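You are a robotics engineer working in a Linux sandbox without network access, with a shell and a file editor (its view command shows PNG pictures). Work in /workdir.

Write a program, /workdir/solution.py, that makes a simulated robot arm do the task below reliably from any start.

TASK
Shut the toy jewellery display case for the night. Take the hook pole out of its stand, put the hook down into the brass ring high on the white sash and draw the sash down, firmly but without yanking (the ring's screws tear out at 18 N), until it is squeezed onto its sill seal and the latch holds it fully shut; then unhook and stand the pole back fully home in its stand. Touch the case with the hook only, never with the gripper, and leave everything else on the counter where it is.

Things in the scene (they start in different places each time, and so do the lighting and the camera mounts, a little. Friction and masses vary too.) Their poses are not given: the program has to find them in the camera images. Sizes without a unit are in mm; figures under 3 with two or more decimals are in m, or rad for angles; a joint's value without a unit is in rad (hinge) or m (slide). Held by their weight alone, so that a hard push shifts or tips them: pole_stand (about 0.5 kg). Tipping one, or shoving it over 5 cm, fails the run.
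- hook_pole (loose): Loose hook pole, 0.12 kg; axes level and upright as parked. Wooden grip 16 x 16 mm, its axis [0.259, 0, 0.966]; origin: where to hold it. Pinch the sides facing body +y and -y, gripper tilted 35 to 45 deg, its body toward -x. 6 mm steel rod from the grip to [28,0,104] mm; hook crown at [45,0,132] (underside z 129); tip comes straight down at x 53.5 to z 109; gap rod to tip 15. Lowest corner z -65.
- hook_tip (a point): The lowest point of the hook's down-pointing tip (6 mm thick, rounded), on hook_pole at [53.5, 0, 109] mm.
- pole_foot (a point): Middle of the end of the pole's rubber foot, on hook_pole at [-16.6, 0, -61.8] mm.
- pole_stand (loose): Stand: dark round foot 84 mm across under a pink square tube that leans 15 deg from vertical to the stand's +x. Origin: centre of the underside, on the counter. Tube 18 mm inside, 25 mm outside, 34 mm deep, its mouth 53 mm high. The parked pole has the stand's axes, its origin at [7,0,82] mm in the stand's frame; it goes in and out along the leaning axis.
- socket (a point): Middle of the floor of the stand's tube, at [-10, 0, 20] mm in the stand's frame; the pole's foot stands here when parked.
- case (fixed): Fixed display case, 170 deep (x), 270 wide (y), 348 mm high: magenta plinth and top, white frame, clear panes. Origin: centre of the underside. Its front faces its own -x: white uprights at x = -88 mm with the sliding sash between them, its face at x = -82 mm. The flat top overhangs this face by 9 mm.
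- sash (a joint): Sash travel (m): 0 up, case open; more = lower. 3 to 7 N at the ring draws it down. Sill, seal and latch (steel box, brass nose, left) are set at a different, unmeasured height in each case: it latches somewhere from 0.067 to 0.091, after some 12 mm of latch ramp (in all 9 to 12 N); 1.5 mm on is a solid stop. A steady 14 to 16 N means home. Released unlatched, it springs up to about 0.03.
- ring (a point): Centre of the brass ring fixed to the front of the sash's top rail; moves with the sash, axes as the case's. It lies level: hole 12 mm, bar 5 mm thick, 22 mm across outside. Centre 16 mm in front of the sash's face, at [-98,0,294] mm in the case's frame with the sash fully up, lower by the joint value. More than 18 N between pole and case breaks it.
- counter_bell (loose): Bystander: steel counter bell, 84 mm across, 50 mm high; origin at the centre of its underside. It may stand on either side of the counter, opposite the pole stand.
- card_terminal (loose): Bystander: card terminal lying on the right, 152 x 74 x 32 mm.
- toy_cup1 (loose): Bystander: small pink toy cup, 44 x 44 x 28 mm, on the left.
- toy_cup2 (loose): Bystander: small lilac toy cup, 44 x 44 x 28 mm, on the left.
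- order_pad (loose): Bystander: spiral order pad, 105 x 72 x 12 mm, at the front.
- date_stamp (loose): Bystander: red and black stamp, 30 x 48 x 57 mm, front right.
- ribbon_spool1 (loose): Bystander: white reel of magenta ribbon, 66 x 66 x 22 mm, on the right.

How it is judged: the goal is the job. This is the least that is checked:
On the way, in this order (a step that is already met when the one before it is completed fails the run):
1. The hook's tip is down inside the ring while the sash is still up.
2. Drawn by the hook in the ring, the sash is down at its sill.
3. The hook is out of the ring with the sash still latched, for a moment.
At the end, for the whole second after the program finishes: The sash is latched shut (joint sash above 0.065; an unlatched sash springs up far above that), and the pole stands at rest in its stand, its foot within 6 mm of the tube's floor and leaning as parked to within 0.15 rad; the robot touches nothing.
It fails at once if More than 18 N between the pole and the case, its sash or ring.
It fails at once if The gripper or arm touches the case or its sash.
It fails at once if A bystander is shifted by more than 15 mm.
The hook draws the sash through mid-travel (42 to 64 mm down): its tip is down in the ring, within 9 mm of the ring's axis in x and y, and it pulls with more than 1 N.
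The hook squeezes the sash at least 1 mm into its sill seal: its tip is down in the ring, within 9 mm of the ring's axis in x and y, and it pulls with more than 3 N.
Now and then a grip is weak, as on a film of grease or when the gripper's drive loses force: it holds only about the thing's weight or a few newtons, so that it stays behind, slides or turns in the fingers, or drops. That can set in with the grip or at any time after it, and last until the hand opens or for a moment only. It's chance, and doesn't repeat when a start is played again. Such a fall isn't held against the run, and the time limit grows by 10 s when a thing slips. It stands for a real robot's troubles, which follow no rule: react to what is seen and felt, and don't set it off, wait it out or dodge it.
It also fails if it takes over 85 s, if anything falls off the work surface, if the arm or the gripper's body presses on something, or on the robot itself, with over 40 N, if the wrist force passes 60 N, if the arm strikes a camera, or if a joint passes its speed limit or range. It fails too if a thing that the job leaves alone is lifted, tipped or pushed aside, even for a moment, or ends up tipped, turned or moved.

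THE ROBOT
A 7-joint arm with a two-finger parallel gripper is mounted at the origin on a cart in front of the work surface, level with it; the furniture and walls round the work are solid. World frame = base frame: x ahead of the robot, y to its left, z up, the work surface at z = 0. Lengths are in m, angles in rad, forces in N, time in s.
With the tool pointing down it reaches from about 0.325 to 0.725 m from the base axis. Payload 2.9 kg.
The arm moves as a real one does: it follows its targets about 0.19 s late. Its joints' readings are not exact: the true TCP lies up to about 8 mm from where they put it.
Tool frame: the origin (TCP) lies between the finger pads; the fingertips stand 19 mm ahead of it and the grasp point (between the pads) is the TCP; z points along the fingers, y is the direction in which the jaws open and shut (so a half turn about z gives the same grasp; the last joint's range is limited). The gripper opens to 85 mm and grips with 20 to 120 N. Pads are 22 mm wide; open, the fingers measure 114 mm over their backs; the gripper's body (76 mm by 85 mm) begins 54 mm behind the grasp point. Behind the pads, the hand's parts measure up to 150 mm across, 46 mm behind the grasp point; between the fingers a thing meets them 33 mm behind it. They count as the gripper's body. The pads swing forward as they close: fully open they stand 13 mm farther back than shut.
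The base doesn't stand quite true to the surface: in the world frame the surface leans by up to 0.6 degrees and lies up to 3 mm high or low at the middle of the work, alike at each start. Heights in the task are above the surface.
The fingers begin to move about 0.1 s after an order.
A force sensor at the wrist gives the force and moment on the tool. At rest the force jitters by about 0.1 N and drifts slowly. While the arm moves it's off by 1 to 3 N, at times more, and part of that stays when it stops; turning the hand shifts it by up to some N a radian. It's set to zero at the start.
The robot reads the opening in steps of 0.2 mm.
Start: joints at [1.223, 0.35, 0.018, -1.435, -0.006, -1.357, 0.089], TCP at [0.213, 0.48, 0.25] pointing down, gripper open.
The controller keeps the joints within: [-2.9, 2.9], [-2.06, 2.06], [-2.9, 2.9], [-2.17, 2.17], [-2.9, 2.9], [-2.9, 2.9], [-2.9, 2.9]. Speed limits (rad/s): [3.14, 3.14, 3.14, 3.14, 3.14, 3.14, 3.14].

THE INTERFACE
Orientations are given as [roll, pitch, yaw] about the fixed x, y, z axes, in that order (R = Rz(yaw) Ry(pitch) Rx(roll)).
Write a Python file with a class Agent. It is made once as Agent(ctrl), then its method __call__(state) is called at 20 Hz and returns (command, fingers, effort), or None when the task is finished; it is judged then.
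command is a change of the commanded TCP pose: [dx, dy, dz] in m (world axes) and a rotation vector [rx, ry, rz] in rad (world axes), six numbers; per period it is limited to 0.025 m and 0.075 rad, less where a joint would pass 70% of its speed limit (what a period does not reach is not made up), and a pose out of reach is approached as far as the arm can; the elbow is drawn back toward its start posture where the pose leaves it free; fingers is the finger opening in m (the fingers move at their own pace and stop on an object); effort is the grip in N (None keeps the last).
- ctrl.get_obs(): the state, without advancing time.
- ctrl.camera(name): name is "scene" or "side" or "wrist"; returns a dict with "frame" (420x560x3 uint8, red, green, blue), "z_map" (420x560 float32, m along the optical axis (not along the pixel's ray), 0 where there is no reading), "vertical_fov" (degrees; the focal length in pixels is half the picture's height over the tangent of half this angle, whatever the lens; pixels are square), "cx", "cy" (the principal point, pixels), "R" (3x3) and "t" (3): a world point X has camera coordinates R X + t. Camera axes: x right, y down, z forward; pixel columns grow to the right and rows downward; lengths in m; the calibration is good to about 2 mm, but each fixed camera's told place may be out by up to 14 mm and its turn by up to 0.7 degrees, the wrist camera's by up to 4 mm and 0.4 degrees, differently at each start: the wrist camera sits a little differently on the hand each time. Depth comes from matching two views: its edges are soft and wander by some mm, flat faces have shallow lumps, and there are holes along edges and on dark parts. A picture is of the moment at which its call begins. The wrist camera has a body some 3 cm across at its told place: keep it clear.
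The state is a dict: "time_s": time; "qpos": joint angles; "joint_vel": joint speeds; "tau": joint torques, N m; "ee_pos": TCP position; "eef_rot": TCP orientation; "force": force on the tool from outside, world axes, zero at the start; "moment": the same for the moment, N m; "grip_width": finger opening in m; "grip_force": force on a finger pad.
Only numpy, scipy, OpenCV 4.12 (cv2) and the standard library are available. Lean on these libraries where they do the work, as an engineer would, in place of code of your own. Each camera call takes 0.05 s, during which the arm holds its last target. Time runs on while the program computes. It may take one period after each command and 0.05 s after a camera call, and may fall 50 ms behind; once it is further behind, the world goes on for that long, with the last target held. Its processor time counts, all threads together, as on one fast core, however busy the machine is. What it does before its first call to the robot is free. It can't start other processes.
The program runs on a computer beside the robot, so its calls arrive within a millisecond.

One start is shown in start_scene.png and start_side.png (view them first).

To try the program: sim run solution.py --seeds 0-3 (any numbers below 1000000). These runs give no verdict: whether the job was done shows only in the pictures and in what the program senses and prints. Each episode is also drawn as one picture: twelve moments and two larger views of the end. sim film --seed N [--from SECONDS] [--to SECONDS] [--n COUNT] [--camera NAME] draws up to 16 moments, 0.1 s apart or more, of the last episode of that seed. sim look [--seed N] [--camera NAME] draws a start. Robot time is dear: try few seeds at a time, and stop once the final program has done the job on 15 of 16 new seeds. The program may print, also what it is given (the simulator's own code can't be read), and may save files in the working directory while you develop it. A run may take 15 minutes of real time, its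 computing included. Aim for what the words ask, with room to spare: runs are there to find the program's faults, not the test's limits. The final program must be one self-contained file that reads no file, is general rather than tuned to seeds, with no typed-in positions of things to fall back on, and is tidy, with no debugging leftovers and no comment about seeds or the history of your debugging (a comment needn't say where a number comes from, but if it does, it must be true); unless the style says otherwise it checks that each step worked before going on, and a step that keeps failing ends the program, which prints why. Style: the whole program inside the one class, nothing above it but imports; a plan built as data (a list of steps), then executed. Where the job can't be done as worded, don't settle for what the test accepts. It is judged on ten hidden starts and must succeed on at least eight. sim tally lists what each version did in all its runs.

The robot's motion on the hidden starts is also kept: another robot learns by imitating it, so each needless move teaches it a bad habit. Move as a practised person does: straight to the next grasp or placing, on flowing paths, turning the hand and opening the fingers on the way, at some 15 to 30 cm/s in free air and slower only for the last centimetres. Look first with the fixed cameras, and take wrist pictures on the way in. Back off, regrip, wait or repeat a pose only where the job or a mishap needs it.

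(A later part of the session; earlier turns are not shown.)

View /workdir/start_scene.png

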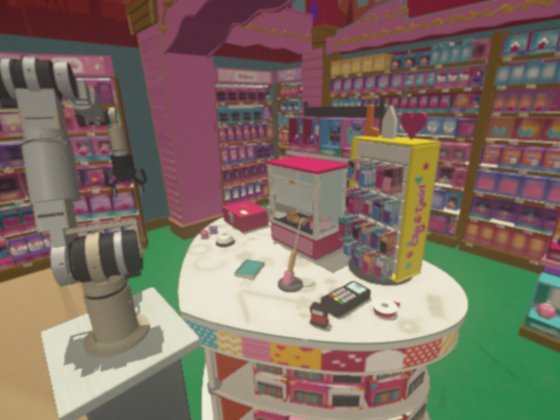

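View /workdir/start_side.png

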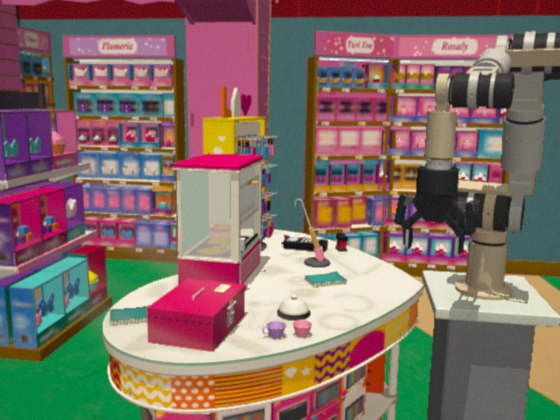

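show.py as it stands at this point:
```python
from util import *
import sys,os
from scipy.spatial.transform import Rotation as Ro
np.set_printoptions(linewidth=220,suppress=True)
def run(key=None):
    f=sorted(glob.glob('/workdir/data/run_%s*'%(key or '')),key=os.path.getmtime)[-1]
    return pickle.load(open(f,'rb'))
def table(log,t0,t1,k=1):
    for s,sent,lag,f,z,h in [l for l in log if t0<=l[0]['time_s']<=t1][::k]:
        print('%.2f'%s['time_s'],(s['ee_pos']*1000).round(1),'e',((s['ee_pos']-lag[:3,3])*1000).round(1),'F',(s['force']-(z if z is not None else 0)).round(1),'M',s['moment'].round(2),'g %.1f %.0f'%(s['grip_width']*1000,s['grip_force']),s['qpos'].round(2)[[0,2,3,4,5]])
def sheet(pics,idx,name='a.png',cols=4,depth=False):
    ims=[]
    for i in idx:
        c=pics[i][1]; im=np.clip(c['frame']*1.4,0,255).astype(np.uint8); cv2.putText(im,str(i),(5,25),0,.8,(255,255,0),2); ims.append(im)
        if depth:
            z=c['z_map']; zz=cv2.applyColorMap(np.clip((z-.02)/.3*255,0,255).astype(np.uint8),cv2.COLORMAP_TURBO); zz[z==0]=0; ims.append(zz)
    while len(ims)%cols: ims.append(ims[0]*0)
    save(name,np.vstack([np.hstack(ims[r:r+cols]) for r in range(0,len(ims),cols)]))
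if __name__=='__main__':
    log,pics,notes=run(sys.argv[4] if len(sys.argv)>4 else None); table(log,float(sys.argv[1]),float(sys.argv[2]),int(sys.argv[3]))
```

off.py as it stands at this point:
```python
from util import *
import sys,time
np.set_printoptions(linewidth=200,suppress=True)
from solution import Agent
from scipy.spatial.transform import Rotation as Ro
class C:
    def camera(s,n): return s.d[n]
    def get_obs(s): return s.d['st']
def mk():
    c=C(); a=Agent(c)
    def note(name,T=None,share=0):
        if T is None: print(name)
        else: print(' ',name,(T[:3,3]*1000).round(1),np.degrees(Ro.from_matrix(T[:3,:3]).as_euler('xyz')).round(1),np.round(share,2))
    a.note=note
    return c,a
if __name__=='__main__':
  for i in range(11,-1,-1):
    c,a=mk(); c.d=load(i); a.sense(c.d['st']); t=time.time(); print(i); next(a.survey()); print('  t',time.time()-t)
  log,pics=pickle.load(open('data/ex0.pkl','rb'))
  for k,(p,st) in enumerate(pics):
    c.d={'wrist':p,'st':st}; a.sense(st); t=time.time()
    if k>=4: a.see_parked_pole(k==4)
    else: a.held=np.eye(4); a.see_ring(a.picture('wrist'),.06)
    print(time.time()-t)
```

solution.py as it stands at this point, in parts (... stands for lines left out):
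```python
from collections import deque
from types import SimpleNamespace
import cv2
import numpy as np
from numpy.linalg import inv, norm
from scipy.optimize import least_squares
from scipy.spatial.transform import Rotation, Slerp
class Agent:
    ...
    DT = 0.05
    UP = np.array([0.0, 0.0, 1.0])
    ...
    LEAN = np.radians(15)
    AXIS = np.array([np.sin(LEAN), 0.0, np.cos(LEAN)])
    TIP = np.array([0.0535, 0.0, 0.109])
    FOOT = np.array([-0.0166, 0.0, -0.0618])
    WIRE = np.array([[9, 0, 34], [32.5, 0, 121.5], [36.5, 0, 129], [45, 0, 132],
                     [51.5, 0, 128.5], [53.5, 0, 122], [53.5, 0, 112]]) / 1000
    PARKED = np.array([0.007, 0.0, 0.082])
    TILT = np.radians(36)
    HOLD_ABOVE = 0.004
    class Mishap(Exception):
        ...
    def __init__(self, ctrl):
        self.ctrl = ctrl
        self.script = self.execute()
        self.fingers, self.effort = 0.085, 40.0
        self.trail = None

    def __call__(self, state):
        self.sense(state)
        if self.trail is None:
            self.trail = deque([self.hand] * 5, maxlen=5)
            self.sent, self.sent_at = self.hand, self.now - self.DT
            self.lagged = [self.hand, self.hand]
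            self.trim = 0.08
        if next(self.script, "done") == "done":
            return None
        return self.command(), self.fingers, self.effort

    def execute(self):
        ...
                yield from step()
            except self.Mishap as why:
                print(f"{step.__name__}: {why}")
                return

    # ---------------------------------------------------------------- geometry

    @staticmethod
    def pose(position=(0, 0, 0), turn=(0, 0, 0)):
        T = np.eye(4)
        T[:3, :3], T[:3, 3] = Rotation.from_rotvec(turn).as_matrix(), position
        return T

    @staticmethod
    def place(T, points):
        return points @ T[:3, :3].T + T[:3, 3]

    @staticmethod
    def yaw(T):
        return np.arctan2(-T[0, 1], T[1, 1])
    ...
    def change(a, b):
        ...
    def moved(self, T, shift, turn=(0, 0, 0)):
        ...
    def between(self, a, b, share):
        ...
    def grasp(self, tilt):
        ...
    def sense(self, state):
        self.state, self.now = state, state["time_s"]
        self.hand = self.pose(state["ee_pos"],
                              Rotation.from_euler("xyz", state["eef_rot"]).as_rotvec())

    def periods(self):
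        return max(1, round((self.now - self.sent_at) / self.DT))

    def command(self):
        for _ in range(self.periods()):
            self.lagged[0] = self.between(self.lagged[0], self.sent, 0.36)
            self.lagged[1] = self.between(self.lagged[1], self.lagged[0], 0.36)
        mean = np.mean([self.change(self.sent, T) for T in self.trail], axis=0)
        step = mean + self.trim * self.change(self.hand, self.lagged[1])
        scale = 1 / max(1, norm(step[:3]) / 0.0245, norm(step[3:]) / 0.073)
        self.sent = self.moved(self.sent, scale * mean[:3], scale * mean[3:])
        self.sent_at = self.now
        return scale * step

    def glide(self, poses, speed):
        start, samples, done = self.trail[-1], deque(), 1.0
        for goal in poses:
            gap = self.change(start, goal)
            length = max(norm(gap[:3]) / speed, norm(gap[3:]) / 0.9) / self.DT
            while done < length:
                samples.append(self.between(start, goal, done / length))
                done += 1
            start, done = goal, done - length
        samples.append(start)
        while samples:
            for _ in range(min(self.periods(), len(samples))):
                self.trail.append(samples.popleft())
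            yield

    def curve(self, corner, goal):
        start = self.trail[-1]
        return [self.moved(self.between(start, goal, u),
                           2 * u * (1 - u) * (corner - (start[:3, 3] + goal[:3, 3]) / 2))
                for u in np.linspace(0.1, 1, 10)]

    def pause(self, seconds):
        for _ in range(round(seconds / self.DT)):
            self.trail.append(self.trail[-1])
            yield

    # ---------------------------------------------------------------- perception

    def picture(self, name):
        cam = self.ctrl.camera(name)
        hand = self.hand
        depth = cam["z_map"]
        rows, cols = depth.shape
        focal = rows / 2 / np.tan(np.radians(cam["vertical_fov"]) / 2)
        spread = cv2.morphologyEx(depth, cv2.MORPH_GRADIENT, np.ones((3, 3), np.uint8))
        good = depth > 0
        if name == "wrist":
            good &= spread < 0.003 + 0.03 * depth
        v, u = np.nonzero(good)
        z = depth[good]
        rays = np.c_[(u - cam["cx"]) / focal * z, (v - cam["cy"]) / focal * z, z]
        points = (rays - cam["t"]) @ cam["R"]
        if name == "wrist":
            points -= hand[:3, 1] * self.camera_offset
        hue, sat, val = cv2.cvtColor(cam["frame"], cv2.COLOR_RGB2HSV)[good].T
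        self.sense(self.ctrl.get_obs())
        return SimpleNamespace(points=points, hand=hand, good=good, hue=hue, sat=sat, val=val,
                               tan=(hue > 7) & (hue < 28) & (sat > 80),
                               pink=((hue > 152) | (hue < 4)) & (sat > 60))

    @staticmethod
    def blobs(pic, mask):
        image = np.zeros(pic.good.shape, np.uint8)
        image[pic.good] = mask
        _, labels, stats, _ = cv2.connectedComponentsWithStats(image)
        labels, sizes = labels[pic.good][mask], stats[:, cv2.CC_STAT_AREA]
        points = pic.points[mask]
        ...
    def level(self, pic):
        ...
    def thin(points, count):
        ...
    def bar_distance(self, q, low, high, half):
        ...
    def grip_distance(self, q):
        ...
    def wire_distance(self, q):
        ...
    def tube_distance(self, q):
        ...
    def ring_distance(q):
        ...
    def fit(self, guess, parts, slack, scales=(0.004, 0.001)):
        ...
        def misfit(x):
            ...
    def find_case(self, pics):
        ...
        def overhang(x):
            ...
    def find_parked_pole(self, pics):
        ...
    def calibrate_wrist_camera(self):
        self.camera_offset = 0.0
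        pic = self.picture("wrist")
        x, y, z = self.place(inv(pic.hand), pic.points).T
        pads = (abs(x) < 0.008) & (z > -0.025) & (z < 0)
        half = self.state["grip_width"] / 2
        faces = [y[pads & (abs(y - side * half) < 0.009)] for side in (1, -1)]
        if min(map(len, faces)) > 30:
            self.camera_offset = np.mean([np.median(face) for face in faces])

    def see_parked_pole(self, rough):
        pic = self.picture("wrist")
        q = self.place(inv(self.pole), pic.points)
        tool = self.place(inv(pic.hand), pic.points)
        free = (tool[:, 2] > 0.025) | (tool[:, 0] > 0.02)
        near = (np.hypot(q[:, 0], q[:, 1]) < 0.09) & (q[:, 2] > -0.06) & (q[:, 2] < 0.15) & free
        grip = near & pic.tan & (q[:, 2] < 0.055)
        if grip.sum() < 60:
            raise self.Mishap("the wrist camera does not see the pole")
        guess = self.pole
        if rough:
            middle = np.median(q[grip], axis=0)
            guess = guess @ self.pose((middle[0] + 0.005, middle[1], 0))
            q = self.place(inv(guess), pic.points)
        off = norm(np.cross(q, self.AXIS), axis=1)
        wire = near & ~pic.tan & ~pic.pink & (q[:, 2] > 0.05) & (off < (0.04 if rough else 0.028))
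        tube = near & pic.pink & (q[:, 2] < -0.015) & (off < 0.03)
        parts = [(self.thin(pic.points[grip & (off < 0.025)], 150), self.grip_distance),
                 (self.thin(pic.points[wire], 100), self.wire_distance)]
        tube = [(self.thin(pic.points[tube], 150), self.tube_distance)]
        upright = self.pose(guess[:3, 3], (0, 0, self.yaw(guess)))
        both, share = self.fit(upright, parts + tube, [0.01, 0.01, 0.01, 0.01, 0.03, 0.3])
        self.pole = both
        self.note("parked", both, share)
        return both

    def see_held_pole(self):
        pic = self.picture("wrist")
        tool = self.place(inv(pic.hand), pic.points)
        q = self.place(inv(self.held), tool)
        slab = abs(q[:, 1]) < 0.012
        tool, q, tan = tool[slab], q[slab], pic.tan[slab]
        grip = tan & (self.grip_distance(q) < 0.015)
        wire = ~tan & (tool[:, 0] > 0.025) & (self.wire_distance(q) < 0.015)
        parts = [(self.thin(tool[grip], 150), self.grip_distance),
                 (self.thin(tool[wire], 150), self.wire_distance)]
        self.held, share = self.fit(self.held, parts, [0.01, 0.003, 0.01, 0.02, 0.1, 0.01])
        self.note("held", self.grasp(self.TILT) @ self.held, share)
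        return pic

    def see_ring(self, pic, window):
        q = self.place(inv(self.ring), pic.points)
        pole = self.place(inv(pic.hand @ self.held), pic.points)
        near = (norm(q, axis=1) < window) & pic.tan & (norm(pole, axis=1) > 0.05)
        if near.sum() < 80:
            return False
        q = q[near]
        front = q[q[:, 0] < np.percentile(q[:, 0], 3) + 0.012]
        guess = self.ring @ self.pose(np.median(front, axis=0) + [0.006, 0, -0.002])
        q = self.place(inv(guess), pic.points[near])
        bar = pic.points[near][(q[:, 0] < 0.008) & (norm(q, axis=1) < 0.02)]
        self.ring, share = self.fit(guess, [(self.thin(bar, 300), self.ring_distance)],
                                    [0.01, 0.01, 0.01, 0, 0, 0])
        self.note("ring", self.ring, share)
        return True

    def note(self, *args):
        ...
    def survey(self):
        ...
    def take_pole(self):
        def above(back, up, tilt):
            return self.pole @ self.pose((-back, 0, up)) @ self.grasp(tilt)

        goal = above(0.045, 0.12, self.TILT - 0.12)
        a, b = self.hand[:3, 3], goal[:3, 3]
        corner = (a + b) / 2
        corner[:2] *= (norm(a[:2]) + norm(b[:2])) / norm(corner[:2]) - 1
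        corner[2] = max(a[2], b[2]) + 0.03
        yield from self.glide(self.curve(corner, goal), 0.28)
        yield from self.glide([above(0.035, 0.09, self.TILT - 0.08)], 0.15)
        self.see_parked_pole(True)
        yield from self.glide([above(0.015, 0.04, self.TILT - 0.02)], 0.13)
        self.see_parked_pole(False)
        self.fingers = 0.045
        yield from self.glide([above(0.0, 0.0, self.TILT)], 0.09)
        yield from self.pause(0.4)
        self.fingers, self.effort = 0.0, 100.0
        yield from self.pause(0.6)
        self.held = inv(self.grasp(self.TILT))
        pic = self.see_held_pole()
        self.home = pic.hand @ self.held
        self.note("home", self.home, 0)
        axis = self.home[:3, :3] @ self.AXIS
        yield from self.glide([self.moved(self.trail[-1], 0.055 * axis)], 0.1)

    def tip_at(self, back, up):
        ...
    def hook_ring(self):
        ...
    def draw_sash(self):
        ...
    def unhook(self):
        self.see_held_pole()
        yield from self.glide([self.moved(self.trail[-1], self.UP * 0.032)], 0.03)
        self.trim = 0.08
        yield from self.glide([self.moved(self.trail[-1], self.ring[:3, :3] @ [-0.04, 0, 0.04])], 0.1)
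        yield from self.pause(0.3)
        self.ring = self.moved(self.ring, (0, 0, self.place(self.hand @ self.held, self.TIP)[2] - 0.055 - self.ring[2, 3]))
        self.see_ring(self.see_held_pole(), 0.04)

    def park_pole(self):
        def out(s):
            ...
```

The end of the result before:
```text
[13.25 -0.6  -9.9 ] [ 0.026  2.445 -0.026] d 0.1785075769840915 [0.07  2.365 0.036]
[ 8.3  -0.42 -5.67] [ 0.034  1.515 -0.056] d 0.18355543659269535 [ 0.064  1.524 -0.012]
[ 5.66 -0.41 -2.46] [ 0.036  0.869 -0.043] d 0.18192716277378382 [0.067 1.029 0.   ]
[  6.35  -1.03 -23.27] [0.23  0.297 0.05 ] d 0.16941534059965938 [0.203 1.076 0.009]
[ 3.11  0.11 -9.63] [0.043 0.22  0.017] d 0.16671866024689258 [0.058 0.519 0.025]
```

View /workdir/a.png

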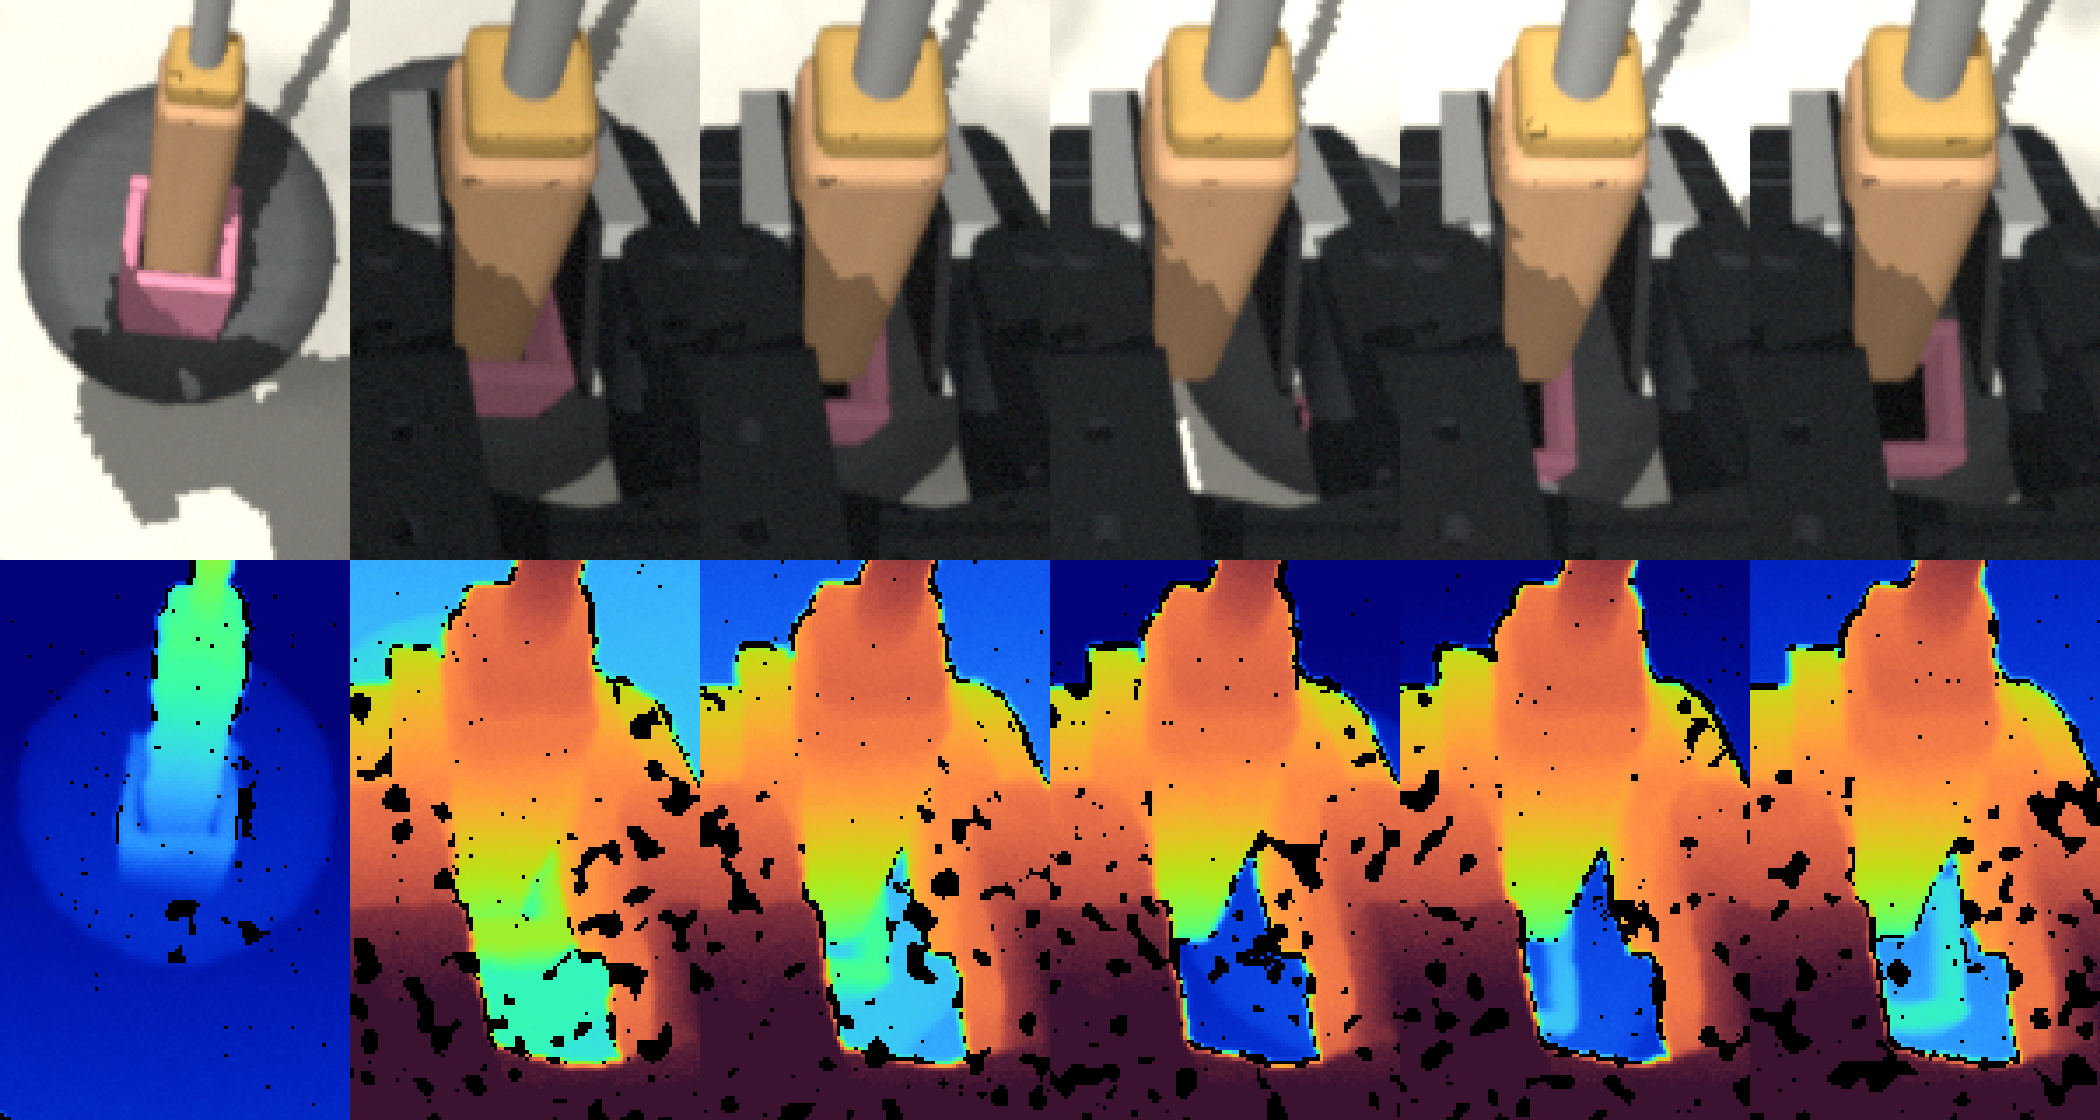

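```bash
cd /workdir; python3 - <<'E'
from show import *
log,pics,notes=run()
for s,sent,lag,f,z,h in log:
    t=s['time_s']
    if (9.4<t<10.4 and round(t*20)%2==0) or (10.4<t<22.6 and round(t*20)%16==0) or 22.6<t<24.6:
        R=Ro.from_euler('xyz',s['eef_rot']); tip=s['ee_pos']+R.apply((h@[.045,0,.129,1])[:3])
        print('%.2f'%t,'sent',(sent[:3,3]*1000).round(1),'e',((s['ee_pos']-lag[:3,3])*1000).round(1),'rot',((R*Ro.from_matrix(lag[:3,:3]).inv()).as_rotvec()*1000).round(0),'crown',(tip*1000).round(1),(s['force']-z).round(1),s['tau'].round(1)[[1,3,4,5]],s['qpos'].round(3)[[1,3,5]])
E
```

```text
9.50 sent [581.   49.6 158.9] e [-0.7 -0.2 -0.5] rot [ 0.  1. -1.] crown [624.3  42.9 289.4] [-0.3  0.1 -0.3] [-12.7   6.5   0.5   2.3] [ 0.379 -1.942 -0.283]
9.60 sent [581.   49.6 156.9] e [-0.7 -0.2 -0.5] rot [-0.  1. -1.] crown [624.3  42.9 287.3] [ 0.1 -0.2  0.3] [-12.8   6.4   0.5   2.3] [ 0.383 -1.943 -0.277]
9.70 sent [581.   49.6 154.9] e [-0.6 -0.2 -0.4] rot [ 0.  1. -1.] crown [624.4  42.9 285.4] [ 0.2 -0.8  0.9] [-12.7   6.1   0.6   2. ] [ 0.387 -1.945 -0.271]
9.80 sent [581.   49.6 152.9] e [ 0.6 -0.   0.8] rot [ 1. -3. -1.] crown [625.1  42.9 284.9] [ 1.9 -0.2  3.9] [-11.3   4.1   0.9   1.3] [ 0.391 -1.945 -0.264]
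9.90 sent [581.   49.6 150.9] e [ 0.6 -0.1  1. ] rot [ 1. -3. -0.] crown [625.2  42.8 283. ] [ 1.8 -0.3  4.2] [-11.3   3.9   0.9   1.3] [ 0.396 -1.946 -0.259]
10.00 sent [581.   49.6 148.9] e [ 0.1 -0.2  0.4] rot [-0. -1.  0.] crown [624.9  42.9 280.4] [ 1.9 -0.2  3.9] [-11.4   3.9   0.9   1.2] [ 0.4   -1.948 -0.254]
10.10 sent [581.   49.6 146.9] e [-0.2 -0.2  0.1] rot [-0. -0.  0.] crown [624.7  42.9 278. ] [ 2.3 -0.2  4.4] [-11.4   3.8   0.9   1.2] [ 0.405 -1.95  -0.249]
10.20 sent [581.   49.6 144.9] e [-0.3 -0.2 -0.2] rot [-0.  0.  0.] crown [624.6  42.9 275.7] [ 2.1 -0.1  4.1] [-11.4   3.6   0.9   1.2] [ 0.41  -1.952 -0.243]
10.30 sent [581.   49.6 142.9] e [-0.5 -0.2 -0.3] rot [-1.  0.  0.] crown [624.5  43.  273.6] [ 2.4 -0.6  4.5] [-11.4   3.6   0.9   1.2] [ 0.415 -1.953 -0.238]
11.20 sent [581.   49.6 134.3] e [-0.9 -0.3 -0.8] rot [-1.  2. -0.] crown [624.2  42.8 261.2] [ 2.6 -0.1  4.3] [-11.8   4.1   1.    1. ] [ 0.445 -1.958 -0.207]
12.00 sent [581.   49.6 129.8] e [-1.5 -0.5 -1.3] rot [-1.  2. -0.] crown [623.7  42.7 256. ] [ 4.8 -0.   4.6] [-11.9  10.6   1.1   0.8] [ 0.459 -1.958 -0.197]
12.80 sent [581.   49.6 125.4] e [-0.8 -0.4 -0.7] rot [-0.  1. -1.] crown [624.3  42.8 252.3] [3.  0.4 5. ] [-12.   10.9   1.    0.9] [ 0.472 -1.955 -0.188]
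13.60 sent [581.   49.6 121.2] e [-0.7 -0.3 -0.6] rot [-0.  1. -0.] crown [624.3  42.8 248.1] [ 2.7 -0.1  5.1] [-12.2  10.7   1.    0.9] [ 0.484 -1.954 -0.179]
14.40 sent [581.   49.6 117. ] e [-0.7 -0.3 -0.6] rot [-1.  1. -0.] crown [624.3  42.9 244. ] [ 3.2 -0.2  5.3] [-12.3  10.4   1.1   0.8] [ 0.495 -1.954 -0.17 ]
15.20 sent [581.   49.6 112.9] e [-0.7 -0.3 -0.6] rot [-0.  1. -0.] crown [624.3  42.9 239.8] [ 3.2 -0.2  5.7] [-12.4  10.    1.1   0.8] [ 0.506 -1.954 -0.161]
16.00 sent [581.   49.6 109.2] e [-0.1 -0.3  0.2] rot [-0. -1.  0.] crown [624.7  42.8 236.8] [3.5 0.4 8.3] [-11.4   9.4   1.2   0.3] [ 0.515 -1.954 -0.152]
16.80 sent [581.   49.6 106.6] e [ 0.4 -0.3  0.8] rot [ 0. -3. -0.] crown [625.   42.8 234.5] [3.2 0.2 9. ] [-11.2   8.3   1.2   0.2] [ 0.522 -1.952 -0.146]
17.60 sent [581.   49.6 104.3] e [ 0.8 -0.3  1.1] rot [ 0. -4.  0.] crown [625.3  42.8 232.6] [ 3.2 -0.3  9.1] [-11.    7.8   1.2   0.1] [ 0.527 -1.951 -0.141]
18.40 sent [581.   49.6 102.2] e [ 1.1 -0.3  1.4] rot [ 0. -4.  0.] crown [625.4  42.8 230.8] [ 3.5 -0.2 10.4] [-10.8   7.5   1.3   0. ] [ 0.532 -1.951 -0.137]
19.20 sent [581.   49.6  99.4] e [ 0.4 -0.2  0.6] rot [-0. -2. -0.] crown [625.1  42.9 227.5] [ 3.4 -0.1  6.5] [-12.6   7.1   1.1   0.7] [ 0.538 -1.951 -0.134]
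20.00 sent [581.   49.6  95.6] e [1.6 0.1 1.9] rot [ 0. -6.  1.] crown [625.8  43.2 225.1] [ 3.3 -0.   9.3] [-11.5   0.6   1.2   0.2] [ 0.546 -1.951 -0.122]
20.80 sent [581.   49.6  93.6] e [2.2 0.  2.5] rot [ 0. -8.  1.] crown [626.1  43.2 223.4] [ 3.6 -0.  11. ] [-11.    0.3   1.3  -0.1] [ 0.55  -1.951 -0.116]
21.60 sent [581.   49.6  92.6] e [ 2.9 -0.   3.4] rot [ -1. -10.   2.] crown [626.6  43.2 223. ] [ 4.1  0.  13.7] [-9.9  0.7  1.4 -0.6] [ 0.553 -1.951 -0.112]
22.40 sent [581.   49.6  92.6] e [3.  0.1 3.4] rot [  0. -11.   2.] crown [626.5  43.2 222.9] [ 4.6  0.1 15.9] [-8.9  1.8  1.5 -1. ] [ 0.553 -1.951 -0.111]
22.65 sent [581.   49.6  93.5] e [3.  0.1 3.4] rot [  1. -11.   2.] crown [626.3  43.3 222.9] [ 4.8 -0.2 16.5] [-8.7  2.1  1.6 -1.1] [ 0.553 -1.951 -0.111]
22.75 sent [581.   49.6  94.4] e [3.  0.1 3.3] rot [  1. -11.   2.] crown [626.3  43.3 222.9] [ 5.1 -0.2 16.4] [-8.9  2.2  1.6 -1.2] [ 0.553 -1.951 -0.111]
22.80 sent [581.   49.6  95.6] e [3.  0.1 3. ] rot [  1. -11.   2.] crown [626.3  43.3 222.9] [ 5.1 -0.2 16.4] [-10.6   2.6   1.6  -1.5] [ 0.553 -1.951 -0.111]
22.85 sent [581.   49.6  97.1] e [3.  0.1 2.5] rot [  1. -11.   2.] crown [626.3  43.3 222.9] [ 5.1 -0.2 16.4] [-13.2   3.1   1.6  -1.9] [ 0.553 -1.951 -0.111]
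22.90 sent [581.   49.6  98.6] e [3.  0.1 1.9] rot [  1. -11.   2.] crown [626.3  43.3 222.9] [ 5.  -0.2 16.5] [-16.9   3.9   1.5  -2.6] [ 0.553 -1.951 -0.111]
22.95 sent [581.   49.6 100.1] e [ 2.9 -0.2  1.1] rot [ -1. -11.   3.] crown [626.3  43.3 223. ] [ 4.6 -0.2 15.3] [-21.6   4.9   1.4  -3.6] [ 0.553 -1.951 -0.111]
23.00 sent [581.   49.6 101.6] e [ 2.6 -0.6  0.1] rot [-4. -9.  5.] crown [626.2  43.3 223. ] [ 4.6 -0.6 15.1] [-26.9   4.7   1.2  -3.5] [ 0.553 -1.95  -0.113]
23.05 sent [581.   49.6 103.1] e [ 2.3 -0.8 -0.9] rot [-5. -7.  6.] crown [626.1  43.3 223.1] [ 4.9 -0.6 14.3] [-28.6   4.9   0.9  -3.3] [ 0.553 -1.95  -0.116]
23.10 sent [581.   49.6 104.6] e [ 1.6 -0.9 -1.8] rot [-6. -5.  6.] crown [625.8  43.3 223.3] [ 5.5 -0.3 12.1] [-29.1   5.7   0.6  -2.9] [ 0.552 -1.949 -0.121]
23.15 sent [581.   49.6 106.1] e [ 0.9 -0.9 -2.7] rot [-6. -2.  6.] crown [625.3  43.3 223.6] [ 6.4 -0.2  9.7] [-30.2   6.5   0.3  -2.5] [ 0.55  -1.949 -0.125]
23.20 sent [581.   49.6 107.6] e [ 0.1 -0.9 -3.7] rot [-6.  0.  5.] crown [624.9  43.3 223.9] [ 6.  -0.1  7.7] [-31.4   7.3  -0.1  -2.1] [ 0.549 -1.948 -0.13 ]
23.25 sent [581.   49.6 109.1] e [-0.8 -1.1 -4.6] rot [-6.  3.  4.] crown [624.3  43.1 224.3] [ 5.4 -0.5  6.7] [-32.    8.4  -0.5  -1.7] [ 0.547 -1.948 -0.135]
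23.30 sent [581.   49.6 110.6] e [-1.5 -1.  -5.4] rot [-5.  4.  2.] crown [623.8  42.9 224.9] [5.1 0.  6.2] [-32.2   8.9  -0.9  -1.5] [ 0.545 -1.948 -0.14 ]
23.35 sent [581.   49.6 112.1] e [-1.9 -0.7 -5.8] rot [-3.  5.  0.] crown [623.5  42.9 225.8] [5.8 0.3 5.3] [-32.5   8.9  -1.4  -1.4] [ 0.543 -1.947 -0.144]
23.40 sent [581.   49.6 113.6] e [-2.3 -0.5 -6.4] rot [-1.  6. -1.] crown [623.2  42.8 226.7] [5.9 0.5 3.8] [-32.9   9.2  -1.3  -1.1] [ 0.54  -1.946 -0.148]
23.45 sent [581.   49.6 115.1] e [-3.2 -0.4 -7.3] rot [-2.  9. -1.] crown [622.7  43.  227.1] [6.2 0.5 2.1] [-34.5  10.3  -1.4  -0.8] [ 0.538 -1.945 -0.153]
23.50 sent [581.   49.6 116.6] e [-4.2 -0.5 -8.2] rot [-3. 13. -1.] crown [622.2  43.  227.5] [6.1 0.7 0.7] [-34.6  10.2  -1.4  -0.6] [ 0.536 -1.944 -0.161]
23.55 sent [581.   49.6 118.1] e [-4.4 -0.5 -8.5] rot [-3. 14. -1.] crown [622.   43.  228.6] [6.4 0.5 1.1] [-34.8  10.8  -1.5  -0.7] [ 0.534 -1.944 -0.165]
23.60 sent [581.   49.6 119.6] e [-4.8 -0.5 -8.9] rot [-3. 15. -1.] crown [621.8  43.1 229.7] [5.9 0.4 0.1] [-34.8  11.4  -1.5  -0.4] [ 0.532 -1.943 -0.169]
23.65 sent [581.   49.6 121.1] e [-5.3 -0.4 -9.5] rot [-3. 17. -1.] crown [621.5  43.1 230.5] [ 5.4  0.1 -1.5] [-35.9  12.1  -1.6  -0.2] [ 0.529 -1.942 -0.173]
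23.70 sent [581.   49.6 122.4] e [-5.6 -0.4 -9.9] rot [-4. 18. -1.] crown [621.3  43.2 231.6] [ 5.5  0.2 -1.6] [-36.3  12.3  -1.6  -0.2] [ 0.527 -1.941 -0.177]
23.75 sent [580.3  49.7 124.1] e [ -5.6  -0.4 -10. ] rot [-4. 18. -1.] crown [621.3  43.2 232.9] [ 6.   0.3 -1.9] [-36.1  12.2  -1.6  -0.2] [ 0.525 -1.94  -0.181]
23.80 sent [578.9  49.9 126.2] e [ -5.5  -0.4 -10. ] rot [-4. 18. -1.] crown [621.4  43.2 234.4] [ 6.8  0.4 -2. ] [-36.1  12.1  -1.6  -0.3] [ 0.523 -1.939 -0.185]
23.85 sent [576.8  50.2 128.7] e [ -5.2  -0.4 -10. ] rot [-4. 17. -1.] crown [621.3  43.2 236. ] [ 7.2  0.5 -2.1] [-36.5  12.2  -1.6  -0.3] [ 0.52  -1.938 -0.188]
23.90 sent [574.   50.6 131.6] e [-4.7 -0.5 -9.9] rot [-4. 17. -1.] crown [621.1  43.3 237.9] [ 8.1  0.3 -2.7] [-36.9  12.   -1.6  -0.3] [ 0.517 -1.937 -0.192]
23.95 sent [570.5  51.1 135.2] e [-4.  -0.5 -9.5] rot [-4. 16. -1.] crown [620.7  43.4 240.3] [10.3 -0.  -3.6] [-37.3  11.7  -1.6  -0.4] [ 0.513 -1.937 -0.196]
24.00 sent [567.   51.6 138.7] e [-2.7 -0.6 -8.5] rot [-3. 13. -1.] crown [620.1  43.5 243.7] [ 9.3 -0.7 -0.6] [-37.   10.   -1.4  -0.9] [ 0.508 -1.936 -0.199]
24.05 sent [563.5  52.1 142.3] e [-2.8 -0.8 -8. ] rot [  2.  13. -10.] crown [618.   42.4 246.7] [-3.2 -0.1 -2.5] [-34.5   7.3  -2.3   0.9] [ 0.501 -1.938 -0.207]
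24.10 sent [560.   52.5 145.8] e [-0.8 -0.2 -5.7] rot [  4.   8. -11.] crown [616.9  43.  252. ] [ 0.4  0.8 -0.3] [-36.    4.8  -2.    0.1] [ 0.493 -1.937 -0.212]
24.15 sent [556.5  53.  149.3] e [ 0.7  0.4 -2.9] rot [ 4.  3. -8.] crown [615.2  44.2 258. ] [0.2 0.8 0.5] [-33.8   4.9  -2.    0.1] [ 0.484 -1.938 -0.217]
24.20 sent [553.   53.5 152.9] e [ 1.2  0.4 -0.9] rot [ 4. -0. -7.] crown [612.4  44.6 263.3] [-0.   0.   0.2] [-32.6   5.5  -2.    0.2] [ 0.473 -1.941 -0.224]
24.25 sent [549.5  54.  156.4] e [1.4 0.4 0.4] rot [ 4. -2. -6.] crown [609.3  45.1 267.9] [0.7 0.3 0.3] [-32.3   5.6  -2.1   0.2] [ 0.464 -1.945 -0.23 ]
24.30 sent [546.4  54.4 159.4] e [1.4 0.6 1.1] rot [ 4. -3. -5.] crown [606.   45.8 272. ] [ 0.1  0.1 -0.3] [-32.    5.7  -2.1   0.2] [ 0.454 -1.949 -0.237]
24.35 sent [544.1  54.7 161.8] e [1.3 0.8 1.7] rot [ 4. -4. -5.] crown [602.6  46.5 276. ] [-0.1 -0.   0.6] [-31.4   5.8  -2.1   0.2] [ 0.445 -1.954 -0.244]
24.40 sent [542.5  55.  163.4] e [1.  1.  2.3] rot [ 4. -4. -4.] crown [599.2  47.1 279.7] [-0.5  0.2  0. ] [-30.6   5.9  -2.1   0.2] [ 0.437 -1.958 -0.251]
24.45 sent [541.6  55.1 164.4] e [0.7 1.1 2.7] rot [ 4. -4. -3.] crown [595.9  47.6 283.2] [-1.1 -0.3  0.2] [-29.8   6.   -2.1   0.2] [ 0.428 -1.962 -0.257]
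24.50 sent [541.4  55.1 164.6] e [0.3 1.3 3.1] rot [ 4. -4. -2.] crown [593.   48.2 286.1] [-0.7 -0.2 -0.1] [-29.2   6.1  -2.1   0.2] [ 0.421 -1.966 -0.263]
24.55 sent [541.4  55.1 164.6] e [-0.   1.6  3.5] rot [ 3. -4.  0.] crown [590.6  49.2 288.7] [-0.4  0.3  0.3] [-28.8   6.2  -2.1   0.2] [ 0.415 -1.969 -0.268]
```

```bash
cd /workdir; python3 - <<'E'
s=open('solution.py').read()
def cut(a,b,new):
    global s
    i=s.index(a); j=s.index(b,i) if b else len(s); s=s[:i]+new+s[j:]
s=s.replace("            self.trim = 0.08\n        if next","            self.error, self.servo = np.zeros(6), True\n        if next")
s=s.replace("        self.trail = None\n","        self.trail = None\n        self.forces = deque(maxlen=6)\n        self.zero = np.zeros(3)\n        self.camera_offset = 0.0\n")
s=s.replace("        self.sense(state)\n        if self.trail","        self.sense(state)\n        self.forces.append(state[\"force\"])\n        if self.trail")
cut("    def command(self)","    def glide",'''    def command(self):
        for _ in range(self.periods()):
            self.lagged[0] = self.between(self.lagged[0], self.sent, 0.36)
            self.lagged[1] = self.between(self.lagged[1], self.lagged[0], 0.36)
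        step = np.mean([self.change(self.sent, T) for T in self.trail], axis=0)
        step /= max(1, norm(step[:3]) / 0.022, norm(step[3:]) / 0.068)
        error = self.change(self.hand, self.lagged[1])
        trim = 0.8 * (error - self.error) + 0.14 * error if self.servo else 0
        self.error, self.sent_at = error, self.now
        self.sent = self.moved(self.sent, step[:3], step[3:])
        return step + trim

    def load(self):
        return self.state["force"] - self.zero

    def tare(self):
        self.zero = np.median(self.forces, axis=0)

    def halt(self):
        self.trail.extend([self.lagged[1]] * 5)

    def nudge(self, direction, speed):
        side = self.load() - (self.load() @ direction) * direction
        give = 0.0012 * side * max(0, 1 - 0.8 / max(norm(side), 1e-6))
        shift = (speed * direction + give) * self.DT
        self.trail.append(self.trail[-1])
        self.trail.extend([self.moved(T, shift) for T in self.trail])

''')
cut("    def picture(self","    @staticmethod\n    def blobs",'''    def picture(self, name):
        cam, hand, wrist = self.ctrl.camera(name), self.hand, name == "wrist"
        self.sense(self.ctrl.get_obs())
        depth = cam["z_map"]
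        focal = len(depth) / 2 / np.tan(np.radians(cam["vertical_fov"]) / 2)
        lens = np.array([[focal, 0, cam["cx"]], [0, focal, cam["cy"]], [0, 0, 1]])
        eye = -cam["t"] @ cam["R"] - wrist * self.camera_offset * hand[:3, 1]
        hsv = cv2.cvtColor(cam["frame"], cv2.COLOR_RGB2HSV)
        tan = cv2.inRange(hsv, (8, 80, 30), (27, 255, 255)) > 0
        pink = (cv2.inRange(hsv, (153, 60, 30), (180, 255, 255))
                | cv2.inRange(hsv, (0, 60, 30), (3, 255, 255))) > 0
        good = depth > 0
        if wrist:
            good &= cv2.morphologyEx(depth, cv2.MORPH_GRADIENT, np.ones((3, 3))) < 0.003 + 0.03 * depth
        stride = 2 if wrist else 1
        good = good[::stride, ::stride]
        v, u = np.array(np.nonzero(good)) * stride
        to_ray = inv(lens).T @ cam["R"]
        points = np.c_[u, v, np.ones(len(u))] @ to_ray * depth[v, u, None] + eye
        return SimpleNamespace(points=points, hand=hand, good=good, tan=tan[v, u], pink=pink[v, u],
                               sat=hsv[v, u, 1], eye=eye, to_ray=to_ray, depth=depth,
                               pink_image=pink, tan_image=tan)

''')
s=s.replace("        self.camera_offset = 0.0\n        pic =","        pic =").replace("min(map(len, faces)) > 30","min(map(len, faces)) > 15")
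cut("    def see_parked_pole","    def see_held_pole",'''    def tube_outline(self, eye, rays):
        """Distance by which each sight line misses the pink of the tube (negative: hits it)."""
        across = np.array([np.cross([0, 1, 0], self.AXIS), [0, 1, 0]]).T
        reach = (np.linspace(-0.030, -0.064, 6)[:, None] - eye @ self.AXIS) / (rays @ self.AXIS)
        off = abs(eye @ across + reach[..., None] * (rays @ across)).max(axis=2)
        return np.maximum(off.min(axis=0) - 0.0125, 0.009 - off.max(axis=0))

    def see_stand(self, pic, slack):
        mouth = self.place(self.stand, -0.03 * self.AXIS)
        u, v, depth = (mouth - pic.eye) @ inv(pic.to_ray)
        half = 0.03 / depth / norm(pic.to_ray[0])
        window = np.zeros(pic.depth.shape, np.uint8)
        cv2.circle(window, (round(u / depth), round(v / depth)), round(half), 1, -1)
        square = np.ones((3, 3), np.uint8)
        hidden = ((pic.depth > 0) & (pic.depth < depth - 0.012)) | pic.tan_image
        clear = (window > 0) & (cv2.dilate(hidden.astype(np.uint8), square) == 0)
        edge = cv2.morphologyEx(pic.pink_image.astype(np.uint8), cv2.MORPH_GRADIENT, square)
        v, u = np.nonzero(clear & (edge > 0))
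        rays = self.thin(np.c_[u, v, np.ones(len(u))] @ pic.to_ray, 200)
        tube = pic.points[pic.pink]
        tube = tube[self.tube_distance(self.place(inv(self.stand), tube)) < 0.01]
        if len(rays) < 30:
            return False
        parts = [(self.thin(tube, 80), self.tube_distance),
                 (np.vstack([pic.eye, pic.eye + rays]), lambda q: self.tube_outline(q[0], q[1:] - q[0]))]
        stand, share = self.fit(self.stand, parts, slack, (0.002, 0.0007))
        self.note("stand", stand, (share, len(rays), len(tube)))
        if share > 0.6:
            self.stand = stand
        return share > 0.6

    def see_parked_pole(self, rough):
        pic = self.picture("wrist")
        q = self.place(inv(self.pole), pic.points)
        near = (np.hypot(q[:, 0], q[:, 1]) < 0.09) & (q[:, 2] > -0.06) & (q[:, 2] < 0.15)
        points, q, tan, pink = pic.points[near], q[near], pic.tan[near], pic.pink[near]
        tool = self.place(inv(pic.hand), points)
        free = (tool[:, 2] > 0.025) | (tool[:, 0] > 0.02)
        grip = tan & (q[:, 2] < 0.055)
        if grip.sum() < 25:
            raise self.Mishap("the wrist camera does not see the pole")
        guess = self.pole
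        if rough:
            middle = np.median(q[grip], axis=0)
            guess = guess @ self.pose((middle[0] + 0.003, middle[1], 0))
            q = self.place(inv(guess), points)
        off = norm(np.cross(q, self.AXIS), axis=1)
        wire = free & ~tan & ~pink & (q[:, 2] > 0.05) & (off < 0.04)
        parts = [(self.thin(points[grip & (off < 0.025)], 100), self.grip_distance),
                 (self.thin(points[wire], 60), self.wire_distance)]
        if rough:
            tube = pink & (q[:, 2] < -0.015) & (off < 0.03)
            parts.append((self.thin(points[tube], 60), self.tube_distance))
            self.pole, share = self.fit(guess, parts, [0.01, 0.01, 0.01, 0.003, 0.03, 0.3])
            mouth = self.place(self.pole, -0.03 * self.AXIS)
            self.stand = self.pose(mouth, (0, 0, self.yaw(self.pole))) @ self.pose(0.03 * self.AXIS)
        else:
            self.see_stand(pic, [0.005, 0.005, 0.005, 0, 0, 0.1])
            guess = self.moved(guess, 0, (0, 0, self.yaw(self.stand) - self.yaw(guess)))
            self.pole, share = self.fit(guess, parts, [0.005, 0.005, 0.005, 0.02, 0.02, 0.01], (0.001,))
        self.note("parked", self.pole, share)

''')
s=s.replace("self.thin(tool[grip], 150)","self.thin(tool[grip], 100)").replace("self.thin(tool[wire], 150)","self.thin(tool[wire], 80)").replace("[0.01, 0.003, 0.01, 0.02, 0.1, 0.01])","[0.01, 0.003, 0.01, 0.02, 0.1, 0.01], (0.001,))")
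s=s.replace("near.sum() < 80","near.sum() < 40").replace("self.thin(bar, 300)","self.thin(bar, 150)")
cut("        self.home = pic.hand",None,'''        yield from self.glide([self.over_stand(0.036), self.over_stand(0.05)], 0.1)

    def over_stand(self, height):
        return self.stand @ self.pose(height * self.AXIS) @ inv(self.held)

    def tip_at(self, back, up):
        return self.ring @ self.pose(np.array([-back, 0, up]) - self.TIP) @ inv(self.held)

    def point(self, on_pole):
        return self.place(self.hand @ self.held, on_pole)

    def clear_of_case(self, path):
        out = []
        for T in path[:-1]:
            x, y, _ = self.place(inv(self.ring) @ T @ self.held, self.TIP)
            excess = x + 0.035 - max(0, abs(y) - 0.16)
            out.append(self.moved(T, -max(0, excess) * self.ring[:3, 0]))
        return out + path[-1:]

    def hook_ring(self):
        goal = self.tip_at(0.045, 0.08)
        corner = self.trail[-1][:3, 3] + [-0.01, 0, 0.1]
        self.see_held_pole()
        yield from self.glide(self.clear_of_case(self.curve(corner, goal)), 0.25)
        self.see_ring(self.see_held_pole(), 0.06)
        yield from self.glide([self.tip_at(0.02, 0.045)], 0.12)
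        self.see_ring(self.see_held_pole(), 0.025)
        yield from self.glide([self.tip_at(0.003, 0.02)], 0.08)
        yield from self.glide([self.tip_at(0, 0.014), self.tip_at(0, 0.008)], 0.03)
        self.tare()
        depth = -1
        while depth < 0.013:
            depth = self.ring[2, 3] - self.point(self.TIP)[2]
            if abs(depth) < 0.0015:
                self.note("tip", inv(self.ring) @ self.hand @ self.held @ self.pose(self.TIP))
            if depth < 0.008 and norm(self.load()) > 4:
                raise self.Mishap("hit")
            self.nudge(-self.UP, 0.028)
            yield

    def draw_sash(self):
        self.servo = False
        heights = deque(maxlen=7)
        for k in range(400):
            pull = norm(self.load())
            heights.append(self.point(self.TIP)[2])
            travel = 0.294 - 0.0175 - heights[-1]
            pending = self.lagged[1][2, 3] - self.sent[2, 3]
            speed = 0.004 * (14.6 - pull - 2500 * pending)
            if travel < 0.042 and pull < 9:
                speed = 0.04
            if pull > 13.8 and np.ptp(heights) < 0.0004:
                break
            self.nudge(-self.UP, np.clip(speed, -0.02, 0.04))
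            yield
        self.ring[2, 3] = heights[-1] + 0.0175 + 0.0015
        self.note("home", self.ring, travel)

    def unhook(self):
        self.servo = True
        while self.point(self.TIP)[2] < self.ring[2, 3] + 0.004:
            self.nudge(self.UP, 0.035)
            yield
        yield from self.glide([self.tip_at(0.008, 0.022), self.tip_at(0.035, 0.04)], 0.12)
        self.see_held_pole()

    def park_pole(self):
        yield from self.glide(self.clear_of_case(self.curve(
            (self.trail[-1][:3, 3] + self.over_stand(0.07)[:3, 3]) / 2 + 0.02 * self.UP, self.over_stand(0.07))), 0.22)
        yield from self.glide([self.over_stand(0.052)], 0.05)
        self.see_stand(self.see_held_pole(), [0.004, 0.004, 0.0005, 0, 0, 0.01])
        yield from self.glide([self.over_stand(0.044)], 0.03)
        self.see_stand(self.picture("wrist"), [0.004, 0.004, 0.0005, 0, 0, 0.01])
        yield from self.glide([self.over_stand(0.039)], 0.02)
        self.tare()
        axis = self.stand[:3, :3] @ self.AXIS
        for k in range(120):
            height = (self.point(np.zeros(3)) - self.stand[:3, 3]) @ axis
            if abs(height - 0.034) < 0.001:
                self.note("foot", inv(self.stand) @ self.hand @ self.held @ self.pose(-height * self.AXIS))
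            if self.load() @ axis > 3:
                self.halt()
                break
            self.nudge(-axis, 0.035 if 0.009 < height < 0.030 else 0.014)
            yield
        self.note("touch %.4f" % height)
        if height > 0.005:
            raise self.Mishap("rim")
        self.fingers = 0.06
        yield from self.pause(0.3)
        yield from self.glide([self.moved(self.trail[-1], (-0.03, 0, 0.07))], 0.15)
        yield from self.pause(0.2)
        self.see_parked_pole(False)
''')
open('solution.py','w').write(s)
E
cat > off2.py <<'E'
from off import *
from show import run
log,pics,notes=run()
c,a=mk(); c.d={n:p for n,p,_ in pics[:3]}; c.d['st']=pics[0][2]; a.sense(c.d['st']); next(a.survey())
def use(k):
    c.d={'wrist':pics[k][1],'st':pics[k][2]}; a.sense(pics[k][2])
for k,f in [(3,lambda:a.see_parked_pole(True)),(4,lambda:a.see_parked_pole(False))]+[(k,lambda:a.see_stand(a.see_held_pole(),[.004,.004,.0005,0,0,.01])) for k in (5,6,13,14)]+[(k,lambda:a.see_ring(a.see_held_pole(),.06)) for k in (7,8,9)]:
    if k==5: a.held=np.linalg.inv(a.grasp(a.TILT))
    use(k); t=time.process_time(); print(k); f(); print('   cpu',round((time.process_time()-t)*1000))
E
OMP_NUM_THREADS=1 python3 off2.py
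```

```text
  case [727.6  27.9   0. ] [ 0.   0.  -7.9] 0
  pole [ 517.1 -166.2   82. ] [ 0.  0. -4.] 0
3
  parked [ 521.5 -154.5   89.5] [ -0.5   4.2 -18.2] 0.95
   cpu 86
4
  stand [ 516.9 -154.7   87.6] [  0.    0.  -13.9] [  0.92 298.   154.  ]
  parked [ 521.3 -156.7   89.5] [ -0.5   4.2 -13.9] 0.98
   cpu 88
5
  held [ 0.4 -0.   1.1] [ 0. -0.  0.] 0.99
  stand [ 517.5 -154.4   87.4] [  0.    0.  -13.9] [ 0.95 91.   71.  ]
   cpu 54
6
  held [ 0.4 -0.   1.2] [-0.1  0.   0. ] 1.0
  stand [ 516.4 -154.3   87.5] [  0.   0. -14.] [  0.98 121.    29.  ]
   cpu 50
13
  held [ 0.5 -0.1  1.3] [-0.1 -0.   0. ] 1.0
  stand [ 516.7 -154.    87.6] [  0.   0. -14.] [  1. 134.  30.]
   cpu 48
14
  held [ 0.5 -0.3  1.3] [-0.2 -0.   0. ] 1.0
  stand [ 516.7 -154.1   87.8] [  0.    0.  -13.9] [  0.99 214.    67.  ]
   cpu 45
7
  held [ 0.5 -0.1  1.3] [-0.1 -0.   0. ] 1.0
  ring [632.8  41.5 281.4] [ 0.   0.  -7.9] 0.99
   cpu 38
8
  held [ 0.4 -0.2  1.3] [-0.3  0.1  0.1] 1.0
  ring [633.2  42.  280.4] [ 0.   0.  -7.9] 1.0
   cpu 35
9
  held [0.5 0.  1.2] [0.  0.1 0.1] 1.0
  ring [633.3  41.8 280.4] [ 0.   0.  -7.9] 1.0
   cpu 37
```

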